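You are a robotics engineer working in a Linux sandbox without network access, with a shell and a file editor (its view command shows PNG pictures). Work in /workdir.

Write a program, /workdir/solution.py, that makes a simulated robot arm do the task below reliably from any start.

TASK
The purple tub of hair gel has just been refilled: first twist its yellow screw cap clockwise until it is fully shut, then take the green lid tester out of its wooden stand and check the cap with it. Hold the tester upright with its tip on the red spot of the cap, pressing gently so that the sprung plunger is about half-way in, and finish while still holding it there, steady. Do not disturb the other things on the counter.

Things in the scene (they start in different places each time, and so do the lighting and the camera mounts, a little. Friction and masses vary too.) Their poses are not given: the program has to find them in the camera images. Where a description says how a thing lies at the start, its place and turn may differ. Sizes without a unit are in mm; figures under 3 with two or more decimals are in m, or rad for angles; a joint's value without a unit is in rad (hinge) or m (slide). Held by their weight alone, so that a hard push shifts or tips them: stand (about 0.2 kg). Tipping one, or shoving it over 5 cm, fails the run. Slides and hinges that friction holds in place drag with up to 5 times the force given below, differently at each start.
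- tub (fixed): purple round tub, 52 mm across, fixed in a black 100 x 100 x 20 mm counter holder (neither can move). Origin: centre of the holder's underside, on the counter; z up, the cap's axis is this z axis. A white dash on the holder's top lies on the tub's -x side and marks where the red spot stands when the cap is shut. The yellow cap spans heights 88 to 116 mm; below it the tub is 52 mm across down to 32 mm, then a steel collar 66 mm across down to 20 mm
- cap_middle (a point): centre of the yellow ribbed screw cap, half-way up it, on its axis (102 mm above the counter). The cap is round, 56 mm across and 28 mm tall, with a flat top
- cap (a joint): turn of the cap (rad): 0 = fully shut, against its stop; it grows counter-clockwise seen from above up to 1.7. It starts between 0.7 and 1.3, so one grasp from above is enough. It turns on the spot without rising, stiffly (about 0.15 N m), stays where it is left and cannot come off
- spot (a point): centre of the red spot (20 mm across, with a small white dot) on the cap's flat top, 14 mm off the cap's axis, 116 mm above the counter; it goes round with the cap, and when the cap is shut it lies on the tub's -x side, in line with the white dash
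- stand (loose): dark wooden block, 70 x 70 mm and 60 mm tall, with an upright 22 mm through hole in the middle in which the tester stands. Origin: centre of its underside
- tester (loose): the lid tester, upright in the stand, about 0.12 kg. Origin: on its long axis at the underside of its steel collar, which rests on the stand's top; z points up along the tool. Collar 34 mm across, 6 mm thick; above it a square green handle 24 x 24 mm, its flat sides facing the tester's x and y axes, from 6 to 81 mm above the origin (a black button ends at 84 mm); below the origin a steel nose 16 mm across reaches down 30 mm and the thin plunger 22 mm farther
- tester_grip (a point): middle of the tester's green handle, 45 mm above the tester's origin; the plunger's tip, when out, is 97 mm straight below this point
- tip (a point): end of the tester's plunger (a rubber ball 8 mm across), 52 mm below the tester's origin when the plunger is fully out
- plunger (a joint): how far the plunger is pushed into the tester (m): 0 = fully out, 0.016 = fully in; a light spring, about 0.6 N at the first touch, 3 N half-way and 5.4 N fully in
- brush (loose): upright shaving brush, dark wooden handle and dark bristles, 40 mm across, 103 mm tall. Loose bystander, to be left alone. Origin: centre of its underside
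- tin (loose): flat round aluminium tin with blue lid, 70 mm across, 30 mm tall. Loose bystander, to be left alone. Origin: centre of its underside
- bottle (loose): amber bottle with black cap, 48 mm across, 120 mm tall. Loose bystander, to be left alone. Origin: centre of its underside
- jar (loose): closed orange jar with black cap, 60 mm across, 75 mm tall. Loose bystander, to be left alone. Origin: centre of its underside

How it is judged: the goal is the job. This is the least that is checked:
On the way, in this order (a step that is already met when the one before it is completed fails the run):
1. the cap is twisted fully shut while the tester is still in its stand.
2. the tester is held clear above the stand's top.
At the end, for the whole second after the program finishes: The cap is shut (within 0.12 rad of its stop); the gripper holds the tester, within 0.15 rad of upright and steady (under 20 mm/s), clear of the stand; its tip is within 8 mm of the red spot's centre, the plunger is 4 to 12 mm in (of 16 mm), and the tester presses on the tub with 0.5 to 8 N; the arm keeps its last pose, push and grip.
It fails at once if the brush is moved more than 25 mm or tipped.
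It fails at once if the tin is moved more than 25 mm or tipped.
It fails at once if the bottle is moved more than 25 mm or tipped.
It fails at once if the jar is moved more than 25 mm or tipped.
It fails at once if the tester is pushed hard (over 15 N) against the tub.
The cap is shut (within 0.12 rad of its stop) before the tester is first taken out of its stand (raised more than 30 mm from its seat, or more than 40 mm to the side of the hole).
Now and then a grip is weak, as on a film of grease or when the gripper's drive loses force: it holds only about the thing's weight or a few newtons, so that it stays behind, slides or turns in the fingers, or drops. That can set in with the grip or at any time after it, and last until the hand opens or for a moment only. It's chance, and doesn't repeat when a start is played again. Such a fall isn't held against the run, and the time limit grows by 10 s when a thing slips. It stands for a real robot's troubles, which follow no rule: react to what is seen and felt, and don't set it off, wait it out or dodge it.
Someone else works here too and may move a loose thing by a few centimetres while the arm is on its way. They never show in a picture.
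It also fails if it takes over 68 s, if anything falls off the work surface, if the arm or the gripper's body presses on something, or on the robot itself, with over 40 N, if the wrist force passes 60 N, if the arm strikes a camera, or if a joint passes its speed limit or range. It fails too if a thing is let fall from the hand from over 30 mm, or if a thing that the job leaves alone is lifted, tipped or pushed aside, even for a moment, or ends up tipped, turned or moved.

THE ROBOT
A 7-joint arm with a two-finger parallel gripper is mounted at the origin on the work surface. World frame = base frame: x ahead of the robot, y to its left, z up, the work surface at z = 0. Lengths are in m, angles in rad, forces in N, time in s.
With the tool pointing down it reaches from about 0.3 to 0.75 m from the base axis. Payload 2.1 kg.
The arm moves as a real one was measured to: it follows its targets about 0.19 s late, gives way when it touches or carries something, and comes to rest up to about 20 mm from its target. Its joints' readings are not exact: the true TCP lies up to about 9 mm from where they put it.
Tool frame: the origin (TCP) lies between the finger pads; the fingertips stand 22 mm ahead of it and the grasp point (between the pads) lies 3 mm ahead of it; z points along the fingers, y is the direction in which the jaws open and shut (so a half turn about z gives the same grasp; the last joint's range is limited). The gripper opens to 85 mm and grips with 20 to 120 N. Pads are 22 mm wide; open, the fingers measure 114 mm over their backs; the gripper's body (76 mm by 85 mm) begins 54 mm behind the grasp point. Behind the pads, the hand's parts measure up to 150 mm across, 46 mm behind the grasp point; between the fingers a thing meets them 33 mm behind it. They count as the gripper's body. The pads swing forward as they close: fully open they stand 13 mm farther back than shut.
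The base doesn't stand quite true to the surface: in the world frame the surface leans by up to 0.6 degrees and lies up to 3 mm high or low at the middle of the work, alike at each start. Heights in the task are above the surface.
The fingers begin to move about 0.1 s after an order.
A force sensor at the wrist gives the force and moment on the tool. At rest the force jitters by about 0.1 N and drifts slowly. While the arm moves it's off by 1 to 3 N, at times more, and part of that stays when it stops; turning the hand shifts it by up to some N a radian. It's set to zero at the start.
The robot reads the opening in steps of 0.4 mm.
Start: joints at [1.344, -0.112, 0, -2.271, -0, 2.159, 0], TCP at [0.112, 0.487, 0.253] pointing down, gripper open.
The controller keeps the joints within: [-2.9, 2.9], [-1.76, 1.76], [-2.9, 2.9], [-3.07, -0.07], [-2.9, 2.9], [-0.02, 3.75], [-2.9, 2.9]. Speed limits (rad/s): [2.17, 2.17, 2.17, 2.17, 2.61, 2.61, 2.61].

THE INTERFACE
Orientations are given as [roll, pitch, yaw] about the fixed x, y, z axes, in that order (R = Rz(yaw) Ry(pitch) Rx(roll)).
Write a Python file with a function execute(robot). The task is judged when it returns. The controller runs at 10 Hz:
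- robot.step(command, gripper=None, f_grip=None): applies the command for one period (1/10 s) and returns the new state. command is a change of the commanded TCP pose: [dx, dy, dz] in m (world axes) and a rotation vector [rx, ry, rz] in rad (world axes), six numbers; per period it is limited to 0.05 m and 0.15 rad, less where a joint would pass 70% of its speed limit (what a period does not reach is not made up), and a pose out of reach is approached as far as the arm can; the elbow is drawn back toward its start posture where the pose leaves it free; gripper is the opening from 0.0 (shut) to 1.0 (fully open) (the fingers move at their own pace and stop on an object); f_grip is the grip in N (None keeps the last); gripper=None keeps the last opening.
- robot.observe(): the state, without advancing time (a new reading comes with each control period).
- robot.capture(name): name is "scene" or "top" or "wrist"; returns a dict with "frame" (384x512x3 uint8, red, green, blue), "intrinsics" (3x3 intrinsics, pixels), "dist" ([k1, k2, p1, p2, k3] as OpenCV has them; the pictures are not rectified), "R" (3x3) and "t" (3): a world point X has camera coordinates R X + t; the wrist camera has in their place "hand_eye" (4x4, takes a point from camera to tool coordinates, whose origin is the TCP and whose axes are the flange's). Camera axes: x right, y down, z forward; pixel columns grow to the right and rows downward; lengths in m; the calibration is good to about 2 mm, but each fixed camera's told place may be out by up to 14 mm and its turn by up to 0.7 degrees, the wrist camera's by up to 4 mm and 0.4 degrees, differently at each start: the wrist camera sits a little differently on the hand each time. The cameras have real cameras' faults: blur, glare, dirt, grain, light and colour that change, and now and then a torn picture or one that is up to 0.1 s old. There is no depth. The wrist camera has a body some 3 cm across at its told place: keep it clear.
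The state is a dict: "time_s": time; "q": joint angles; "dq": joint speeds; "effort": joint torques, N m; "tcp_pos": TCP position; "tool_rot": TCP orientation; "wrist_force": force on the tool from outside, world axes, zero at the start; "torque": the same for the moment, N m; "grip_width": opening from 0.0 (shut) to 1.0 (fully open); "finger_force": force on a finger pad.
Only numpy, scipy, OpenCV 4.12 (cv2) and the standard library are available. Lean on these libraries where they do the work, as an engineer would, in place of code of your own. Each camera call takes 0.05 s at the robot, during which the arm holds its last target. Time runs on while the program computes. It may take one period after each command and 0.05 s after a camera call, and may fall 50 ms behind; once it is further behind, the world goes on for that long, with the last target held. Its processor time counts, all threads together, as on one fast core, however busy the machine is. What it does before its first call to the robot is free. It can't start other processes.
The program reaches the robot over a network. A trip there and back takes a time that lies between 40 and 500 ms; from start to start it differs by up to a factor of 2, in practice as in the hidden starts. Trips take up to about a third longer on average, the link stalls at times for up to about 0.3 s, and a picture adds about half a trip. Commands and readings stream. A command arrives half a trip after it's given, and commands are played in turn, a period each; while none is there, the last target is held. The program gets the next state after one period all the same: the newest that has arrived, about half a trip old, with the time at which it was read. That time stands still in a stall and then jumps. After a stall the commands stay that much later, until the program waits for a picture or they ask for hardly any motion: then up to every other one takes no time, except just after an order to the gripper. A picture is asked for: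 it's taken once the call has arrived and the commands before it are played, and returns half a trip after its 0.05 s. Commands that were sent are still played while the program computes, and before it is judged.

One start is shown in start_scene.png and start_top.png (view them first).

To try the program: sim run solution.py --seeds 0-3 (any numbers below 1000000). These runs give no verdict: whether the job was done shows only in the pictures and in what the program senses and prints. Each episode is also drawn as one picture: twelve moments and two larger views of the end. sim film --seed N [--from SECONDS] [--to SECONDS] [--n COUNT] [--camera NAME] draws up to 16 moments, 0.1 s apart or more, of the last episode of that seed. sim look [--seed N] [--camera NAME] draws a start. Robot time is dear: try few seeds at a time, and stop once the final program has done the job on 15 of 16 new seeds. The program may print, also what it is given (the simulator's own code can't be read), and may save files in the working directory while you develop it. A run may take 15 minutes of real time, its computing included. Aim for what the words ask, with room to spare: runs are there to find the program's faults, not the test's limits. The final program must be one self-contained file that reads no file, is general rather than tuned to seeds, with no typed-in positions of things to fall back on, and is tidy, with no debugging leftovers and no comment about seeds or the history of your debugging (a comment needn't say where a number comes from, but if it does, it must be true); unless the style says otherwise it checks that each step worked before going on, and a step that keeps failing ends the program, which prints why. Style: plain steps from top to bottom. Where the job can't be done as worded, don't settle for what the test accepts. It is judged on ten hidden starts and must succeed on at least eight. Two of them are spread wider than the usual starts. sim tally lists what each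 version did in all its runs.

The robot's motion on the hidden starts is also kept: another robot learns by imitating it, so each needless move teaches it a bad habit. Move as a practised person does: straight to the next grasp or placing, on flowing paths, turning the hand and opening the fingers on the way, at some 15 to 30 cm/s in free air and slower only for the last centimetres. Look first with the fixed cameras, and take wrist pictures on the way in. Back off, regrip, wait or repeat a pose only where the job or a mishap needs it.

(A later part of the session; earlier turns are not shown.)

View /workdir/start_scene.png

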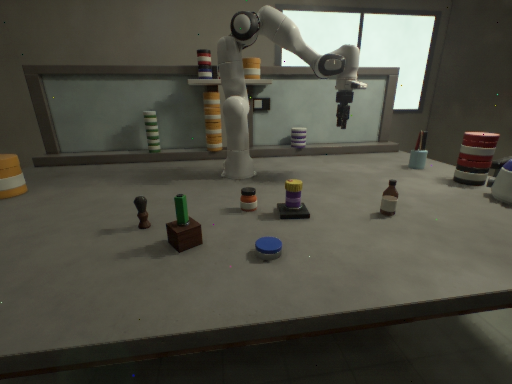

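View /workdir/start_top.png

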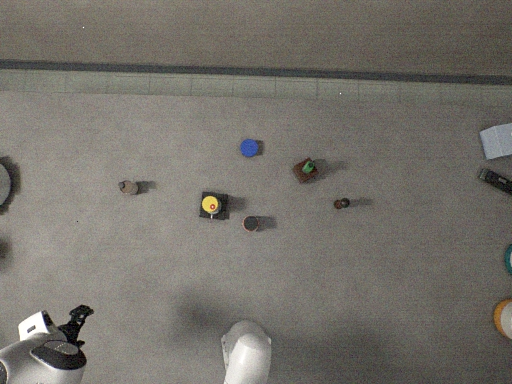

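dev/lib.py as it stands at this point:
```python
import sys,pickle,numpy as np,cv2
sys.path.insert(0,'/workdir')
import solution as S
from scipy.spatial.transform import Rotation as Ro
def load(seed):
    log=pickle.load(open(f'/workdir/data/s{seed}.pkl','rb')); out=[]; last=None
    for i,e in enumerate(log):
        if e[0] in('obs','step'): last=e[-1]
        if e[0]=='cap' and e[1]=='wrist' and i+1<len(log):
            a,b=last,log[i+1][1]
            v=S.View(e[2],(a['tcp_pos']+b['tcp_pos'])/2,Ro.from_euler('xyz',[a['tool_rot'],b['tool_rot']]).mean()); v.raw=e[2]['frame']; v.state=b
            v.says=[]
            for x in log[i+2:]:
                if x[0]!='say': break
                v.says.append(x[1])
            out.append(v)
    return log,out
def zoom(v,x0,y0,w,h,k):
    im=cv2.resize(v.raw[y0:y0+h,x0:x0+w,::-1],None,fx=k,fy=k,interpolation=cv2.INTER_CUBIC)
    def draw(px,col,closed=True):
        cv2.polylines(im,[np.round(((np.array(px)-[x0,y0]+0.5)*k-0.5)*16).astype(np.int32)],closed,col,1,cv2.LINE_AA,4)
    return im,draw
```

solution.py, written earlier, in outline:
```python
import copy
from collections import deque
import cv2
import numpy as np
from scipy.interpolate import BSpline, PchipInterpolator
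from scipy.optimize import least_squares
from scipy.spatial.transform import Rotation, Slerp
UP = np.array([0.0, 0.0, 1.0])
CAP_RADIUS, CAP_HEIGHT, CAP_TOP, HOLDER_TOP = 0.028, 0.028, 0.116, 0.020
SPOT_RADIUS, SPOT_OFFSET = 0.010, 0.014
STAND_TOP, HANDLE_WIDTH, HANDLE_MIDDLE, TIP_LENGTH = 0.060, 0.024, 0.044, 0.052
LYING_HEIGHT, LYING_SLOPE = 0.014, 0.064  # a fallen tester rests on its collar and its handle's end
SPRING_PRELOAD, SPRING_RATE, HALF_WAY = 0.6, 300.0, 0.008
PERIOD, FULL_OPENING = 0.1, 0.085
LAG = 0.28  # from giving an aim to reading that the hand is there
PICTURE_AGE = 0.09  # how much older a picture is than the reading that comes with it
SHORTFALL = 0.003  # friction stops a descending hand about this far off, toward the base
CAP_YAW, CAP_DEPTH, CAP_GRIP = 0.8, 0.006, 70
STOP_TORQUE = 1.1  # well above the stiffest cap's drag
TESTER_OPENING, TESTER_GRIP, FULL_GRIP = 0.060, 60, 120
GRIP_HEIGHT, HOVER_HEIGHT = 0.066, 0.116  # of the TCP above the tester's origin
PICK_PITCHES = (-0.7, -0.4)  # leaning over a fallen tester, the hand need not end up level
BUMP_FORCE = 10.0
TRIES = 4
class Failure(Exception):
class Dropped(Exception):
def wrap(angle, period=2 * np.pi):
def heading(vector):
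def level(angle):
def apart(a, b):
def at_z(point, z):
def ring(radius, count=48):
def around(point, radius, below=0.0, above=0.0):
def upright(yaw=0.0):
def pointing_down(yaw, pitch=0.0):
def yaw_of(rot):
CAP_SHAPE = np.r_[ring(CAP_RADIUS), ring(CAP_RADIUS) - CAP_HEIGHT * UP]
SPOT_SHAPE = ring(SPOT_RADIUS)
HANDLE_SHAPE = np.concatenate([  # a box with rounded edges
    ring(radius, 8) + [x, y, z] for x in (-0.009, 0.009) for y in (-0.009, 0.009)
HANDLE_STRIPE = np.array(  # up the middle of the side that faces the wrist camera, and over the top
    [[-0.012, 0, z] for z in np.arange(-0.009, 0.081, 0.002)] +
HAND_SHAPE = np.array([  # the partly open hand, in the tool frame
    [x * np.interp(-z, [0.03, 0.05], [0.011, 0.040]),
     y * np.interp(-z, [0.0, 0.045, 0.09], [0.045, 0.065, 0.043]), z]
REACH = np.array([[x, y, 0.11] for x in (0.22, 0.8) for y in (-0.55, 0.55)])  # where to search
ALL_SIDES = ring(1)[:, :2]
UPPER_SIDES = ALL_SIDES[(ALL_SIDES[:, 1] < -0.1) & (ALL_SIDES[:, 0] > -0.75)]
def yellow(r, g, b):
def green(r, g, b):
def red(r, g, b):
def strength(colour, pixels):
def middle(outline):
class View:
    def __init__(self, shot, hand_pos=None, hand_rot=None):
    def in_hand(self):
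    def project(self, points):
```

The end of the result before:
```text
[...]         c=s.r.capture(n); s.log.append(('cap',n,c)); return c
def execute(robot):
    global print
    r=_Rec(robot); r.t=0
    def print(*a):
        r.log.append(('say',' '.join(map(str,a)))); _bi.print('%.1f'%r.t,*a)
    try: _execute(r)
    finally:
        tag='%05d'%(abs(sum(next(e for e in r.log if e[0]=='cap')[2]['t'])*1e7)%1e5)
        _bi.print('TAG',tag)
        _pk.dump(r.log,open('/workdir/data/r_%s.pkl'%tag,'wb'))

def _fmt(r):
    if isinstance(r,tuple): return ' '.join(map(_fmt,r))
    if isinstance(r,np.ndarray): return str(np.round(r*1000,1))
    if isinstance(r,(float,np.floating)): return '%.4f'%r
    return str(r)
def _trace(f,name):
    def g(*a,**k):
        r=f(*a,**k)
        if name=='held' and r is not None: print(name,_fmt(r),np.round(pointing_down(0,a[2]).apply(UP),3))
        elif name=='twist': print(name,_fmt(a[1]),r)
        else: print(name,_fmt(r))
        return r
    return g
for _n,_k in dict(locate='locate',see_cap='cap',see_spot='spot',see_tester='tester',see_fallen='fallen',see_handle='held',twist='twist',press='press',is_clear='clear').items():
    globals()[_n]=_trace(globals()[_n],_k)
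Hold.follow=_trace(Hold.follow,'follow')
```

```bash
cd /workdir && sed -n 310,580p solution.py
```

View /workdir/pics/m0.png

```text
def see_fallen(view, guess):
    """Origin and axis of the tester lying with its handle's middle near a point, or None."""
    outline = view.outline(green, around(guess, 0.10, 0, 0.02))
    if outline is None:
        return None
    flat = np.array([view.point_at(pixel, guess[2] + 0.006)[:2] for pixel in outline])
    box = cv2.boxPoints(cv2.minAreaRect(np.float32(1000 * flat))) / 1000
    centre = at_z(box.mean(axis=0), guess[2])
    lengthwise = heading(max(box[1] - box[0], box[2] - box[1], key=np.linalg.norm))

    def nose_contrast(yaw):
        along = np.linspace(0.046, 0.070, 13)[:, None, None] * level(yaw)
        across = np.linspace(-0.014, 0.014, 15)[:, None] * level(yaw + np.pi / 2)
        return np.median(view.sample(centre - along + across).mean(axis=2).std(axis=1))

    yaw = max(lengthwise, lengthwise + np.pi, key=nose_contrast)
    rot = Rotation.from_euler("yz", [np.pi / 2 + LYING_SLOPE, yaw])
    start = centre - rot.apply(HANDLE_MIDDLE * UP)
    pos, rot, misfit = view.fit(outline, HANDLE_SHAPE, start, rot, [0.02, 0.02, 0.002, 0.2])
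    return (pos, rot.apply(UP)) if misfit < 2.0 else None


def see_handle(view, guess, lean, doubt):
    """Tool-frame origin of the tester between the fingers, from the handle's lower end, or None."""
    view, rot = view.in_hand(), pointing_down(0, lean)
    outline = view.outline(green, guess + rot.apply(around(np.zeros(3), 0.035, 0.04, 0.09)))
    if outline is None:
        return None
    pos, _, misfit = view.fit(outline, HANDLE_SHAPE, guess, rot, [doubt, doubt, 0, 0], UPPER_SIDES)
    return pos if misfit < 2.0 else None


class Hold:
    """How the tester sits in the hand: its origin in the tool frame and its lean between the pads.

    It is upright when the hand's pitch equals the lean.
    """

    def __init__(self, view, pos, lean):
        self.pos, self.lean = pos, lean
        self.pattern = self.green_along(view, pos + pointing_down(0, lean).apply(HANDLE_STRIPE)[None])

    @staticmethod
    def green_along(view, stripes):
        score = strength(green, view.in_hand().sample(stripes))
        return np.interp(score / max(np.percentile(score, 80), 0.04), [0.05, 0.5], [0, 1])

    def axis(self):
        return pointing_down(0, self.lean).apply(UP)

    def tip(self):
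        return self.pos - TIP_LENGTH * self.axis()

    def follow(self, view):
        """Find the handle's pattern again; returns how far it slid down and turned, or None."""
        slides, turns = np.mgrid[-8:20, -8:9].reshape(2, -1) * [[0.002], [0.03]]
        rots = Rotation.from_euler("xy", np.c_[np.full(len(turns), np.pi), -self.lean - turns])
        origins = Rotation.from_euler("y", -turns).apply(self.pos) - slides[:, None] * rots.apply(UP)
        stripes = origins[:, None] + HANDLE_STRIPE @ rots.inv().as_matrix()
        differences = np.abs(self.green_along(view, stripes) - self.pattern)
        # Only the handle's top end has edges sharp enough to tell whether it moved at all.
        at_top = differences[:, HANDLE_STRIPE[:, 2] > 0.05].mean(axis=1)
        best = np.argmin(np.abs(slides) + np.abs(turns))
        if at_top[best] > at_top.min() + 0.1:
            best = np.argmin(differences.mean(axis=1) + at_top + np.abs(turns))
        if at_top[best] > 0.3:
            return None
        self.pos, self.lean = origins[best], self.lean + turns[best]
        return slides[best], turns[best]


# ---------------------------------------------------------------- moving

class Arm:
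    """The robot, steered by an aim (position, yaw, pitch) plus a trim that makes up for friction."""

    def __init__(self, robot):
        self.robot, self.time = robot, -np.inf
        self.track, self.aims = deque(maxlen=4), deque(maxlen=10)
        self.read(robot.observe())
        self.aim, self.yaw, self.pitch = self.pos, yaw_of(self.rot), 0.0
        self.sent, self.speed = self.pos, 0.0
        self.trim, self.pull = np.zeros(3), np.zeros(3)
        self.opening, self.grip = FULL_OPENING, CAP_GRIP

    def read(self, state):
        self.fresh, self.time = state["time_s"] > self.time, state["time_s"]
        self.pos = np.array(state["tcp_pos"])
        self.rot = Rotation.from_euler("xyz", state["tool_rot"])
        self.force, self.torque = np.array(state["wrist_force"]), np.array(state["torque"])
        self.width, self.pinch = FULL_OPENING * state["grip_width"], state["finger_force"]
        if self.fresh:
            self.track.append((self.time, self.pos, self.rot))

    def askew(self):
        """The turn that the hand lacks to its aim, as a rotation vector."""
        return (pointing_down(self.yaw, self.pitch) * self.rot.inv()).as_rotvec()

    def step(self, aim=None, yaw=None, pitch=None, gain=0.0):
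        """One control period. With a gain (per axis, if need be) a PI law adjusts the trim,
        and any orientation error beyond what friction causes is taken out."""
        aim = self.aim if aim is None else aim
        yaw = self.yaw if yaw is None else yaw
        pitch = self.pitch if pitch is None else pitch
        swing = (pointing_down(yaw, pitch) * pointing_down(self.yaw, self.pitch).inv()).as_rotvec()
        swing += np.max(gain) * (self.askew() - self.askew().clip(-0.035, 0.035))
        command = np.r_[aim + self.trim - self.sent, swing]
        self.speed = np.linalg.norm(aim - self.aim) / PERIOD
        self.sent, self.aim, self.yaw, self.pitch = aim + self.trim, aim, yaw, pitch
        self.read(self.robot.step(command, self.opening / FULL_OPENING, self.grip))
        if self.fresh:
            self.aims.append(np.r_[self.time, aim])
            times, *columns = np.transpose(self.aims)
            due = np.array([np.interp(self.time - LAG, times, column) for column in columns])
            pull = gain * (due - self.pos)
            self.trim = np.clip(self.trim + pull + 3 * (pull - self.pull) * (gain > 0), -0.025, 0.025)
            self.pull = pull

    def glide(self, points, yaw=None, pitch=None, speed=0.28, end_speed=0.0, until=None):
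        """Follow a smooth curve, drawn toward the inner points, to the last one, turning on the way.

        until() is called after each period; returns False if that cut the move short.
        """
        points = np.array([self.aim, *points])
        degree = min(2, len(points) - 1)
        knots = np.pad(np.linspace(0, 1, len(points) - degree + 1), degree, mode="edge")
        path = BSpline(knots, points, degree)(np.linspace(0, 1, 200))
        pieces = np.linalg.norm(np.diff(path, axis=0), axis=1) + 1e-9
        along, accel = np.cumsum(pieces) - pieces / 2, 0.5
        pace = np.sqrt(np.minimum(self.speed ** 2 + 2 * accel * along,
                                  end_speed ** 2 + 2 * accel * (pieces.sum() - along)))
        clock = np.r_[0, np.cumsum(pieces / np.minimum(pace, speed))]
        first = np.array([self.yaw, self.pitch])
        swing = [self.yaw if yaw is None else yaw, self.pitch if pitch is None else pitch] - first
        steps = max(1, round(clock[-1] / PERIOD), int(np.ceil(np.abs(swing) @ [1 / 0.09, 1 / 0.06])))
        for share in np.arange(1, steps + 1) / steps:
            aim = np.array([np.interp(share * clock[-1], clock, column) for column in path.T])
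            fading = 10 * np.linalg.norm(aim - self.aim)  # a trim holds only near where it was found
            self.trim = self.trim + fading * (SHORTFALL * level(heading(aim)) - self.trim)
            self.step(aim, *(first + swing * share ** 2 * (3 - 2 * share)))
            if until is not None and until():
                return False
        return True

    def sweep_toward(self, goal, via=(), yaw=None):
        """Travel toward a point, ending a little short of it and above it, still moving."""
        short = 0.025 * level(heading(self.aim - goal))
        self.glide([*via, goal + 3 * short + 0.05 * UP, goal + short + 0.04 * UP], yaw, end_speed=0.15)

    def sink_to(self, goal, yaw=None):
        """Curve down onto a point, slowing for a sharp picture."""
        self.glide([goal + 0.025 * UP, goal], yaw, speed=0.15, end_speed=0.04)

    def wait(self, periods):
        for _ in range(periods):
            self.step()

    def settle(self):
        """Let the hand catch up with its aim, and trim it there if it stays off."""
        for count in range(15):
            if apart(self.pos, self.aim) < 0.0045 and abs(self.pos[2] - self.aim[2]) < 0.007:
                break
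            self.step(gain=0.15 if count > 1 else 0.0)

    def bumped(self):
        return np.linalg.norm(self.force) > BUMP_FORCE

    def close(self, grip):
        """Shut the fingers until they come to rest."""
        self.opening, self.grip, start = 0.0, grip, self.width
        for _ in range(12):
            before = self.width
            self.step()
            if self.fresh and self.width < start - 0.003 and abs(self.width - before) < 0.002:
                break

    def release(self, opening):
        """Open the fingers until they are well off what they held."""
        self.opening, start = opening, self.width
        for _ in range(12):
            self.step()
            if self.width > min(start + 0.010, opening - 0.002):
                break

    def look(self):
        """A wrist picture, placed where the hand was when it was taken; retaken after a stall."""
        while True:
            time, pos = self.time, self.pos
            shot = self.robot.capture("wrist")
            self.read(self.robot.observe())
            if self.fresh and (self.time - time < 0.35 or np.linalg.norm(self.pos - pos) < 0.006):
                break
        times, places, rots = zip(*self.track)
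        moment = max(self.time - PICTURE_AGE, times[0])
        return View(shot, PchipInterpolator(times, places)(moment),
                    Slerp(times, Rotation.concatenate(rots))(moment))

    def find(self, see, what):
        """Take wrist pictures until see(view) finds something; returns that and the view."""
        for _ in range(TRIES):
            view = self.look()
            found = see(view)
            if found is not None:
                return found, view
        raise Failure(f"the wrist camera does not show {what}")


# ---------------------------------------------------------------- step 1: look

def survey(robot):
    """The fixed cameras' views, and rough places of the cap's top and the tester's origin."""
    for _ in range(TRIES):
        views = [View(robot.capture(name)) for name in ("top", "scene")]
        cap = locate(views, yellow, REACH, CAP_TOP - CAP_HEIGHT / 2)
        handle = locate(views, green, REACH, STAND_TOP + HANDLE_MIDDLE)
        if cap is not None and handle is not None:
            return views, cap + CAP_HEIGHT / 2 * UP, handle - HANDLE_MIDDLE * UP
    raise Failure("the fixed cameras do not show both the cap and the tester")


# ---------------------------------------------------------------- step 2: shut the cap

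def twist(arm, angle):
    """Turn clockwise, briskly through the angle (if known), then slowly.

    True if the stop is felt, and not much sooner than expected.
    """
    brisk, limit = (0.0, 1.9) if angle is None else (angle, angle + 0.5)
    start, turned, rate = arm.yaw, 0.0, 0.0
    while turned < limit and arm.pinch > CAP_GRIP / 4:
        rate = min(rate + 0.35, 1.1, np.sqrt(0.28 ** 2 + 5 * max(brisk - turned, 0)))
        turned += rate * PERIOD
        arm.step(yaw=start - turned)
        if arm.torque[2] > STOP_TORQUE:
            arm.step(yaw=min(yaw_of(arm.rot) - 0.03, arm.yaw + 0.13))  # stop straining against it
            return turned > brisk - 0.15
    return False


def shut_cap(arm, cap):
    """Twist the cap shut and let go of it. Returns the centre of its top and the spot's place."""
    arm.sweep_toward(cap + 0.04 * UP, yaw=CAP_YAW)
    seen = see_cap(arm.look(), cap)
    cap = cap if seen is None else seen
    arm.sink_to(cap + 0.04 * UP)
    dash = None
    for attempt in range(TRIES + 1):
        cap, view = arm.find(lambda view: see_cap(view, cap), "the cap")
        spot, dash = see_spot(view, cap), see_dash(view, cap) or dash
        angle = None if spot is None or dash is None else wrap(heading(spot - cap) - dash)
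        if angle is not None and not -0.25 < angle < 1.8:
            angle = dash = None
        shut_spot = cap if dash is None else cap + SPOT_OFFSET * level(dash)
        if attempt > 0 and angle is not None and angle < 0.0:
            return cap, shut_spot
        if attempt == TRIES:
            break
        yaw = CAP_YAW if angle is None else max(arm.yaw, angle - 0.6)
        if arm.glide([cap + 0.015 * UP, cap - CAP_DEPTH * UP], yaw, speed=0.08, until=arm.bumped):
            arm.settle()
            arm.close(CAP_GRIP)
            shut = abs(arm.width - 2 * CAP_RADIUS) < 0.006 and twist(arm, angle)
            arm.release(FULL_OPENING)
            if shut:
                return cap, shut_spot
        print("The cap's stop was not felt: looking again.")
        arm.glide([cap + 0.05 * UP], speed=0.15)
        arm.wait(2)
    raise Failure("the cap does not shut")
```

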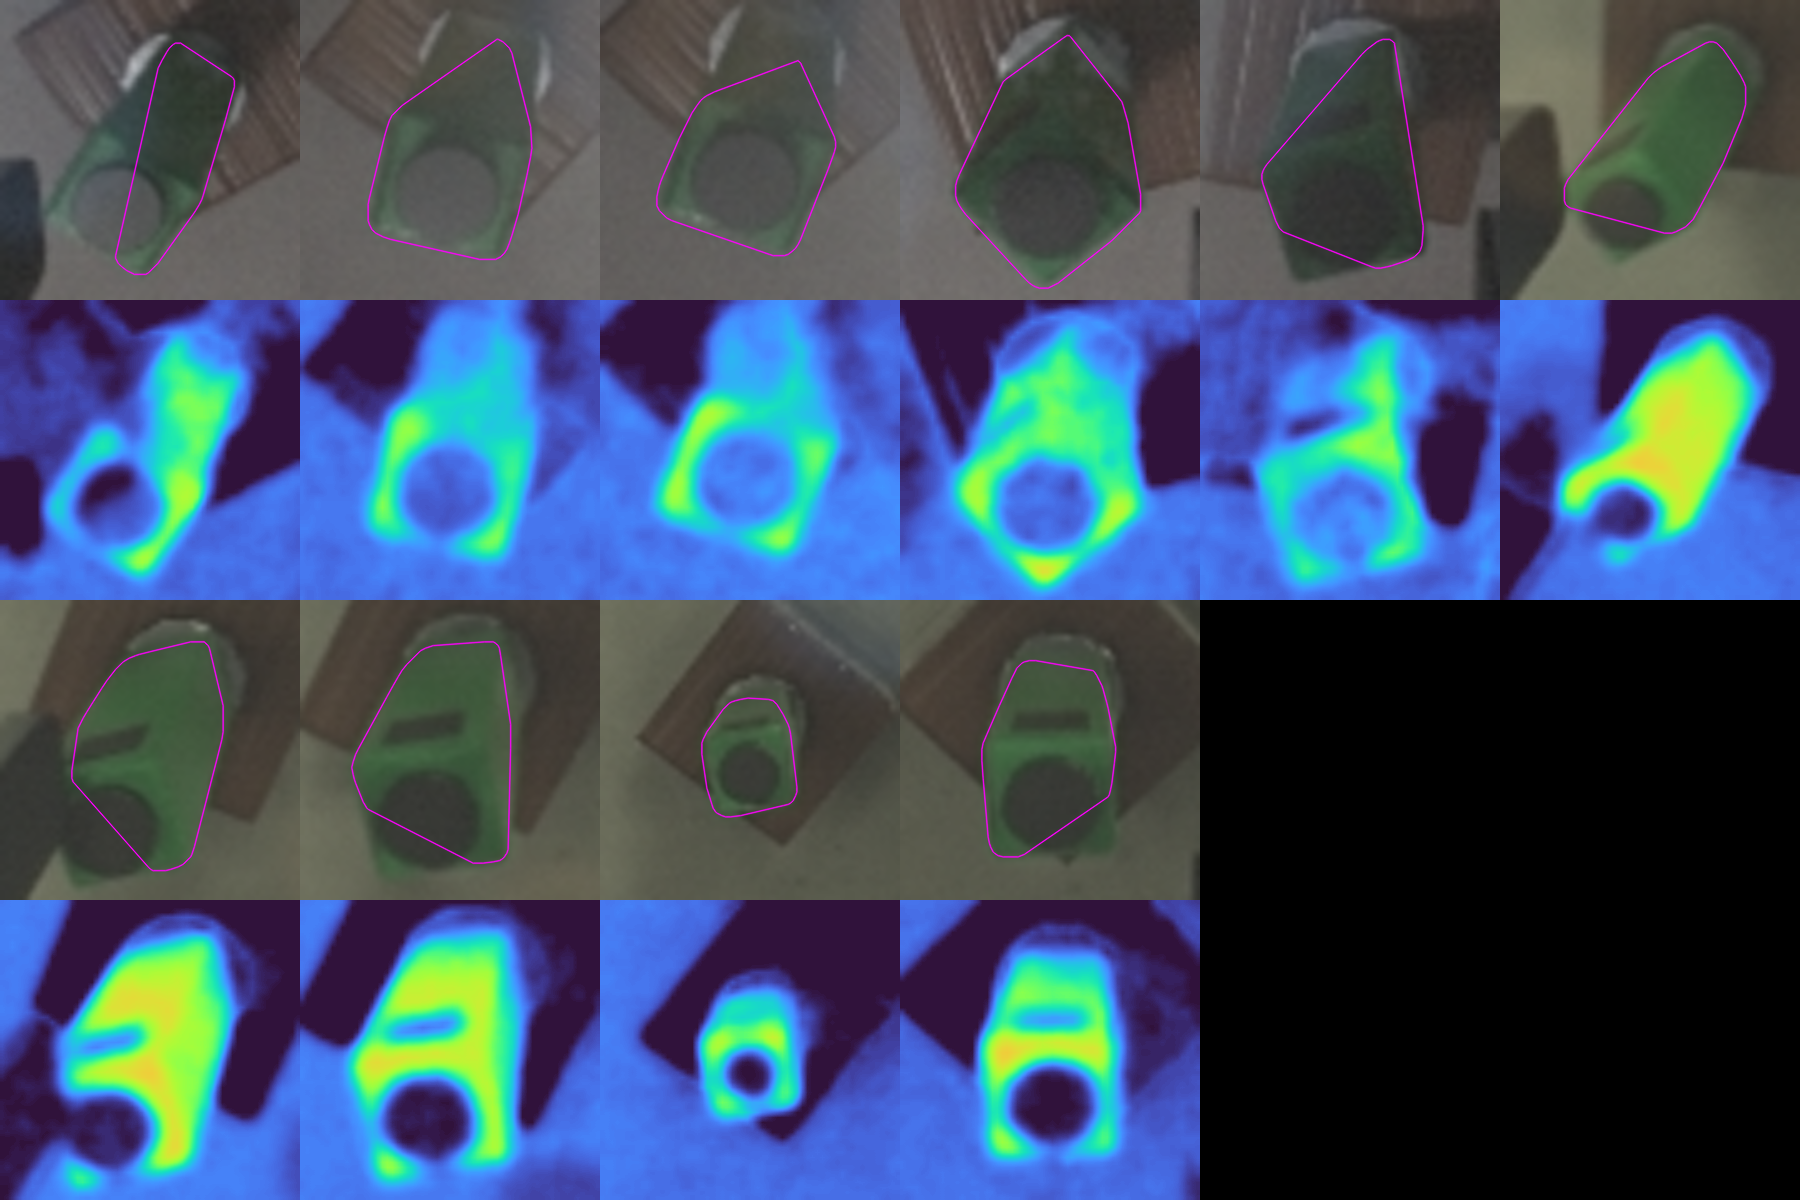

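```bash
cd /workdir/dev && cp ../solution.py v5.py && cat > proto.py <<'E'
from lib import *
import re,time
from solution import *
import v5
HANDLE_TOP=0.081
def grid(half,step=0.001):
    x,y=np.meshgrid(*2*[np.arange(-half,half+1)*step]); return np.stack([x,y,0*x],-1)
def see_top(view,guess,side=None,rb=0.0085,half=19):
    outline=view.outline(green,around(guess,0.11,0,0.085))
    if outline is None: return None
    centre=view.point_at(middle(outline),guess[2]+HANDLE_TOP)
    area=centre+grid(55)
    score=np.float32(strength(green,view.sample(area)))
    slant=(centre-view.eye)/(view.eye-centre)[2]+UP
    win=grid(half)
    def square(p,yaw):
        u=np.maximum(np.abs(p@level(yaw)),np.abs(p@level(yaw+np.pi/2)))
        return np.clip((0.0115-u)/0.002+0.5,0,1)
    button=np.clip((np.linalg.norm(win-0.002*slant,axis=2)-rb)/0.002+0.5,0,1)
    best=[]
    for yaw in np.arange(0,np.pi/2,np.pi/40):
        top=square(win,yaw)
        sides=np.max([square(win+d*slant,yaw) for d in np.linspace(0,0.075,6)],axis=0)
        if side is None:
            mask=np.float32((np.linalg.norm(win,axis=2)<half/1000)*(1-(sides-top)))
            r=cv2.matchTemplate(score,np.float32(top*button),cv2.TM_CCOEFF_NORMED,mask=mask)
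        else:
            r=cv2.matchTemplate(score,np.float32((top+side*(sides-top))*button),cv2.TM_CCOEFF_NORMED)
        r=np.nan_to_num(r,posinf=0,neginf=0)
        _,m,_,(c,rw)=cv2.minMaxLoc(r)
        best.append((m,yaw,area[rw+half,c+half]))
    m,yaw,p=max(best,key=lambda b:b[0])
    return p-HANDLE_TOP*UP,yaw,m
if __name__=='__main__':
  for seed in range(2,30):
    log,vs=load(seed); o=[]
    for v in vs:
        if v.says and v.says[0].startswith('tester '):
            m=re.findall(r'\[([^\]]*)\]',v.says[0])
            if m: p=np.array(m[0].split(),float)/1000
            else: p=v.state['tcp_pos'].copy()
            p[2]=0.06 if not m else p[2]
            a=v5.see_tester(v,p) or (p,0,9); t=time.time(); s='%.1f y%.2f'%(a[2],a[1]%(np.pi/2))
            for side in (None,0.6):
                b=see_top(v,p,side); s+=' [%.2f %+.2f %.1f]'%(b[2],wrap(b[1]-a[1],np.pi/2),1000*apart(a[0],b[0]))
            o.append(s)
    print(seed,' | '.join(o),'%.0fms'%(500*(time.time()-t)))
E
python3 proto.py
```

```text
2 0.5 y0.96 [0.85 +0.06 1.3] [0.86 -0.02 1.4] | 0.4 y0.95 [0.80 +0.07 1.0] [0.82 +0.07 1.0] | 0.5 y0.93 [0.75 +0.09 1.9] [0.77 +0.09 1.2] 142ms
3 0.7 y0.95 [0.81 +0.08 3.5] [0.81 +0.15 3.5] | 0.4 y1.06 [0.85 +0.04 2.3] [0.85 +0.04 2.3] 142ms
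4 0.4 y1.17 [0.84 +0.01 2.6] [0.85 -0.07 2.6] | 0.4 y1.09 [0.82 +0.08 1.4] [0.84 +0.08 1.4] 141ms
5 0.5 y0.95 [0.82 -0.17 1.3] [0.83 -0.17 1.3] | 0.4 y0.93 [0.83 +0.09 1.3] [0.84 +0.01 1.6] | 0.4 y0.94 [0.84 +0.08 0.1] [0.85 +0.01 1.1] 137ms
6 0.6 y0.61 [0.84 +0.02 3.1] [0.85 +0.02 3.1] | 0.3 y0.73 [0.80 +0.06 1.0] [0.79 -0.02 1.0] 138ms
7 0.3 y1.55 [0.85 +0.02 1.9] [0.83 +0.02 2.9] | 0.6 y0.11 [0.87 -0.03 3.9] [0.81 -0.11 3.7] 143ms
8 0.3 y0.97 [0.83 +0.05 2.5] [0.85 +0.05 2.5] | 0.4 y1.02 [0.84 +0.00 2.0] [0.85 +0.00 3.3] 140ms
9 0.6 y1.37 [0.86 -0.03 2.2] [0.82 -0.03 2.2] | 0.4 y1.40 [0.91 +0.01 0.4] [0.87 -0.07 1.4] 142ms
10 0.4 y0.57 [0.83 -0.02 2.6] [0.80 -0.02 2.6] | 0.3 y0.53 [0.81 +0.02 1.9] [0.79 +0.02 1.9] 137ms
11 0.4 y1.35 [0.82 -0.17 1.9] [0.82 +0.14 1.7] | 0.4 y1.44 [0.86 -0.03 1.9] [0.83 -0.03 2.8] | 0.4 y1.50 [0.85 -0.01 1.9] [0.81 -0.01 1.9] | 0.3 y1.48 [0.86 +0.01 2.1] [0.81 -0.06 2.1] 137ms
12 1.0 y0.55 [0.87 +0.00 2.5] [0.82 +0.00 2.5] | 0.6 y0.63 [0.90 -0.00 2.7] [0.84 -0.16 2.4] 139ms
13 0.6 y0.43 [0.84 -0.04 1.5] [0.83 -0.04 1.8] | 0.4 y0.40 [0.86 +0.07 1.1] [0.83 +0.07 1.1] | 0.5 y0.41 [0.88 -0.01 1.3] [0.83 -0.09 1.3] 135ms
14 0.4 y0.53 [0.87 -0.06 3.2] [0.85 -0.06 3.2] | 0.5 y0.50 [0.87 -0.03 3.1] [0.85 -0.03 3.2] 135ms
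15 0.7 y1.43 [0.75 +0.06 1.8] [0.74 -0.01 2.6] | 0.6 y1.45 [0.73 +0.04 1.0] [0.71 +0.04 1.8] 139ms
16 0.4 y1.40 [0.84 +0.01 3.2] [0.83 +0.09 3.2] | 0.5 y0.04 [0.80 -0.04 3.0] [0.79 -0.12 3.0] 137ms
17 0.4 y1.10 [0.84 -0.00 0.8] [0.83 -0.00 0.8] | 0.3 y1.15 [0.87 +0.03 0.0] [0.87 +0.03 1.0] 135ms
18 0.9 y0.65 [0.86 -0.02 1.1] [0.79 -0.02 1.1] | 0.5 y0.67 [0.86 +0.03 1.9] [0.81 -0.05 2.8] 135ms
19 0.3 y1.42 [0.82 +0.08 2.2] [0.82 +0.08 2.2] | 0.3 y1.49 [0.88 +0.00 3.2] [0.81 -0.08 2.9] 142ms
20 1.0 y0.35 [0.71 -0.20 2.1] [0.77 -0.20 2.1] | 0.5 y0.34 [0.88 -0.03 2.0] [0.84 -0.03 2.0] 144ms
21 0.3 y0.18 [0.86 -0.03 2.2] [0.82 +0.05 2.2] | 0.6 y0.21 [0.87 +0.02 1.5] [0.78 +0.02 1.5] 144ms
22 0.8 y0.35 [0.86 -0.04 1.2] [0.80 -0.04 0.4] | 0.6 y0.36 [0.88 +0.03 2.0] [0.85 -0.05 2.0] 141ms
23 0.4 y0.67 [0.87 +0.04 3.0] [0.86 -0.04 3.0] | 0.4 y0.70 [0.88 +0.01 2.2] [0.85 -0.07 2.2] 140ms
24 0.4 y0.15 [0.84 +0.01 0.8] [0.79 -0.07 0.8] | 0.4 y0.18 [0.87 +0.06 1.0] [0.83 -0.02 1.9] 144ms
25 0.3 y0.18 [0.87 +0.06 2.0] [0.84 -0.02 2.0] | 0.4 y0.19 [0.88 -0.03 2.3] [0.82 -0.03 2.3] 144ms
26 1.0 y0.17 [0.71 +0.07 3.0] [0.76 +0.07 4.3] | 2.3 y0.04 [0.61 +0.04 1.5] [0.69 -0.04 1.5] | 0.7 y0.27 [0.73 +0.05 2.9] [0.73 -0.03 2.9] | 0.7 y0.44 [0.83 +0.03 1.9] [0.82 -0.05 1.6] | 0.8 y0.46 [0.79 +0.01 1.0] [0.81 +0.01 1.0] 143ms
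27 0.3 y0.15 [0.85 -0.07 0.1] [0.82 -0.07 0.1] | 0.5 y0.10 [0.80 -0.10 1.3] [0.81 -0.10 1.3] | 0.5 y0.17 [0.85 -0.02 2.8] [0.74 -0.10 2.7] | 0.4 y1.16 [0.79 -0.06 2.5] [0.79 -0.06 2.5] 142ms
28 9.0 y0.00 [0.51 -0.47 53.4] [0.46 -0.55 53.4] | 1.7 y1.08 [0.63 -0.14 1.9] [0.66 -0.14 1.0] | 1.3 y1.50 [0.72 -0.40 7.8] [0.78 -0.40 7.8] | 2.0 y0.37 [0.71 +0.50 10.2] [0.73 +0.50 10.2] | 0.7 y0.89 [0.84 +0.06 1.9] [0.80 +0.14 1.7] | 0.7 y0.99 [0.82 -0.05 0.2] [0.68 -0.05 0.2] 146ms
29 0.9 y0.49 [0.76 -0.09 1.7] [0.77 +0.14 3.0] | 0.4 y0.65 [0.66 +0.14 0.4] [0.70 +0.06 1.6] 146ms
```

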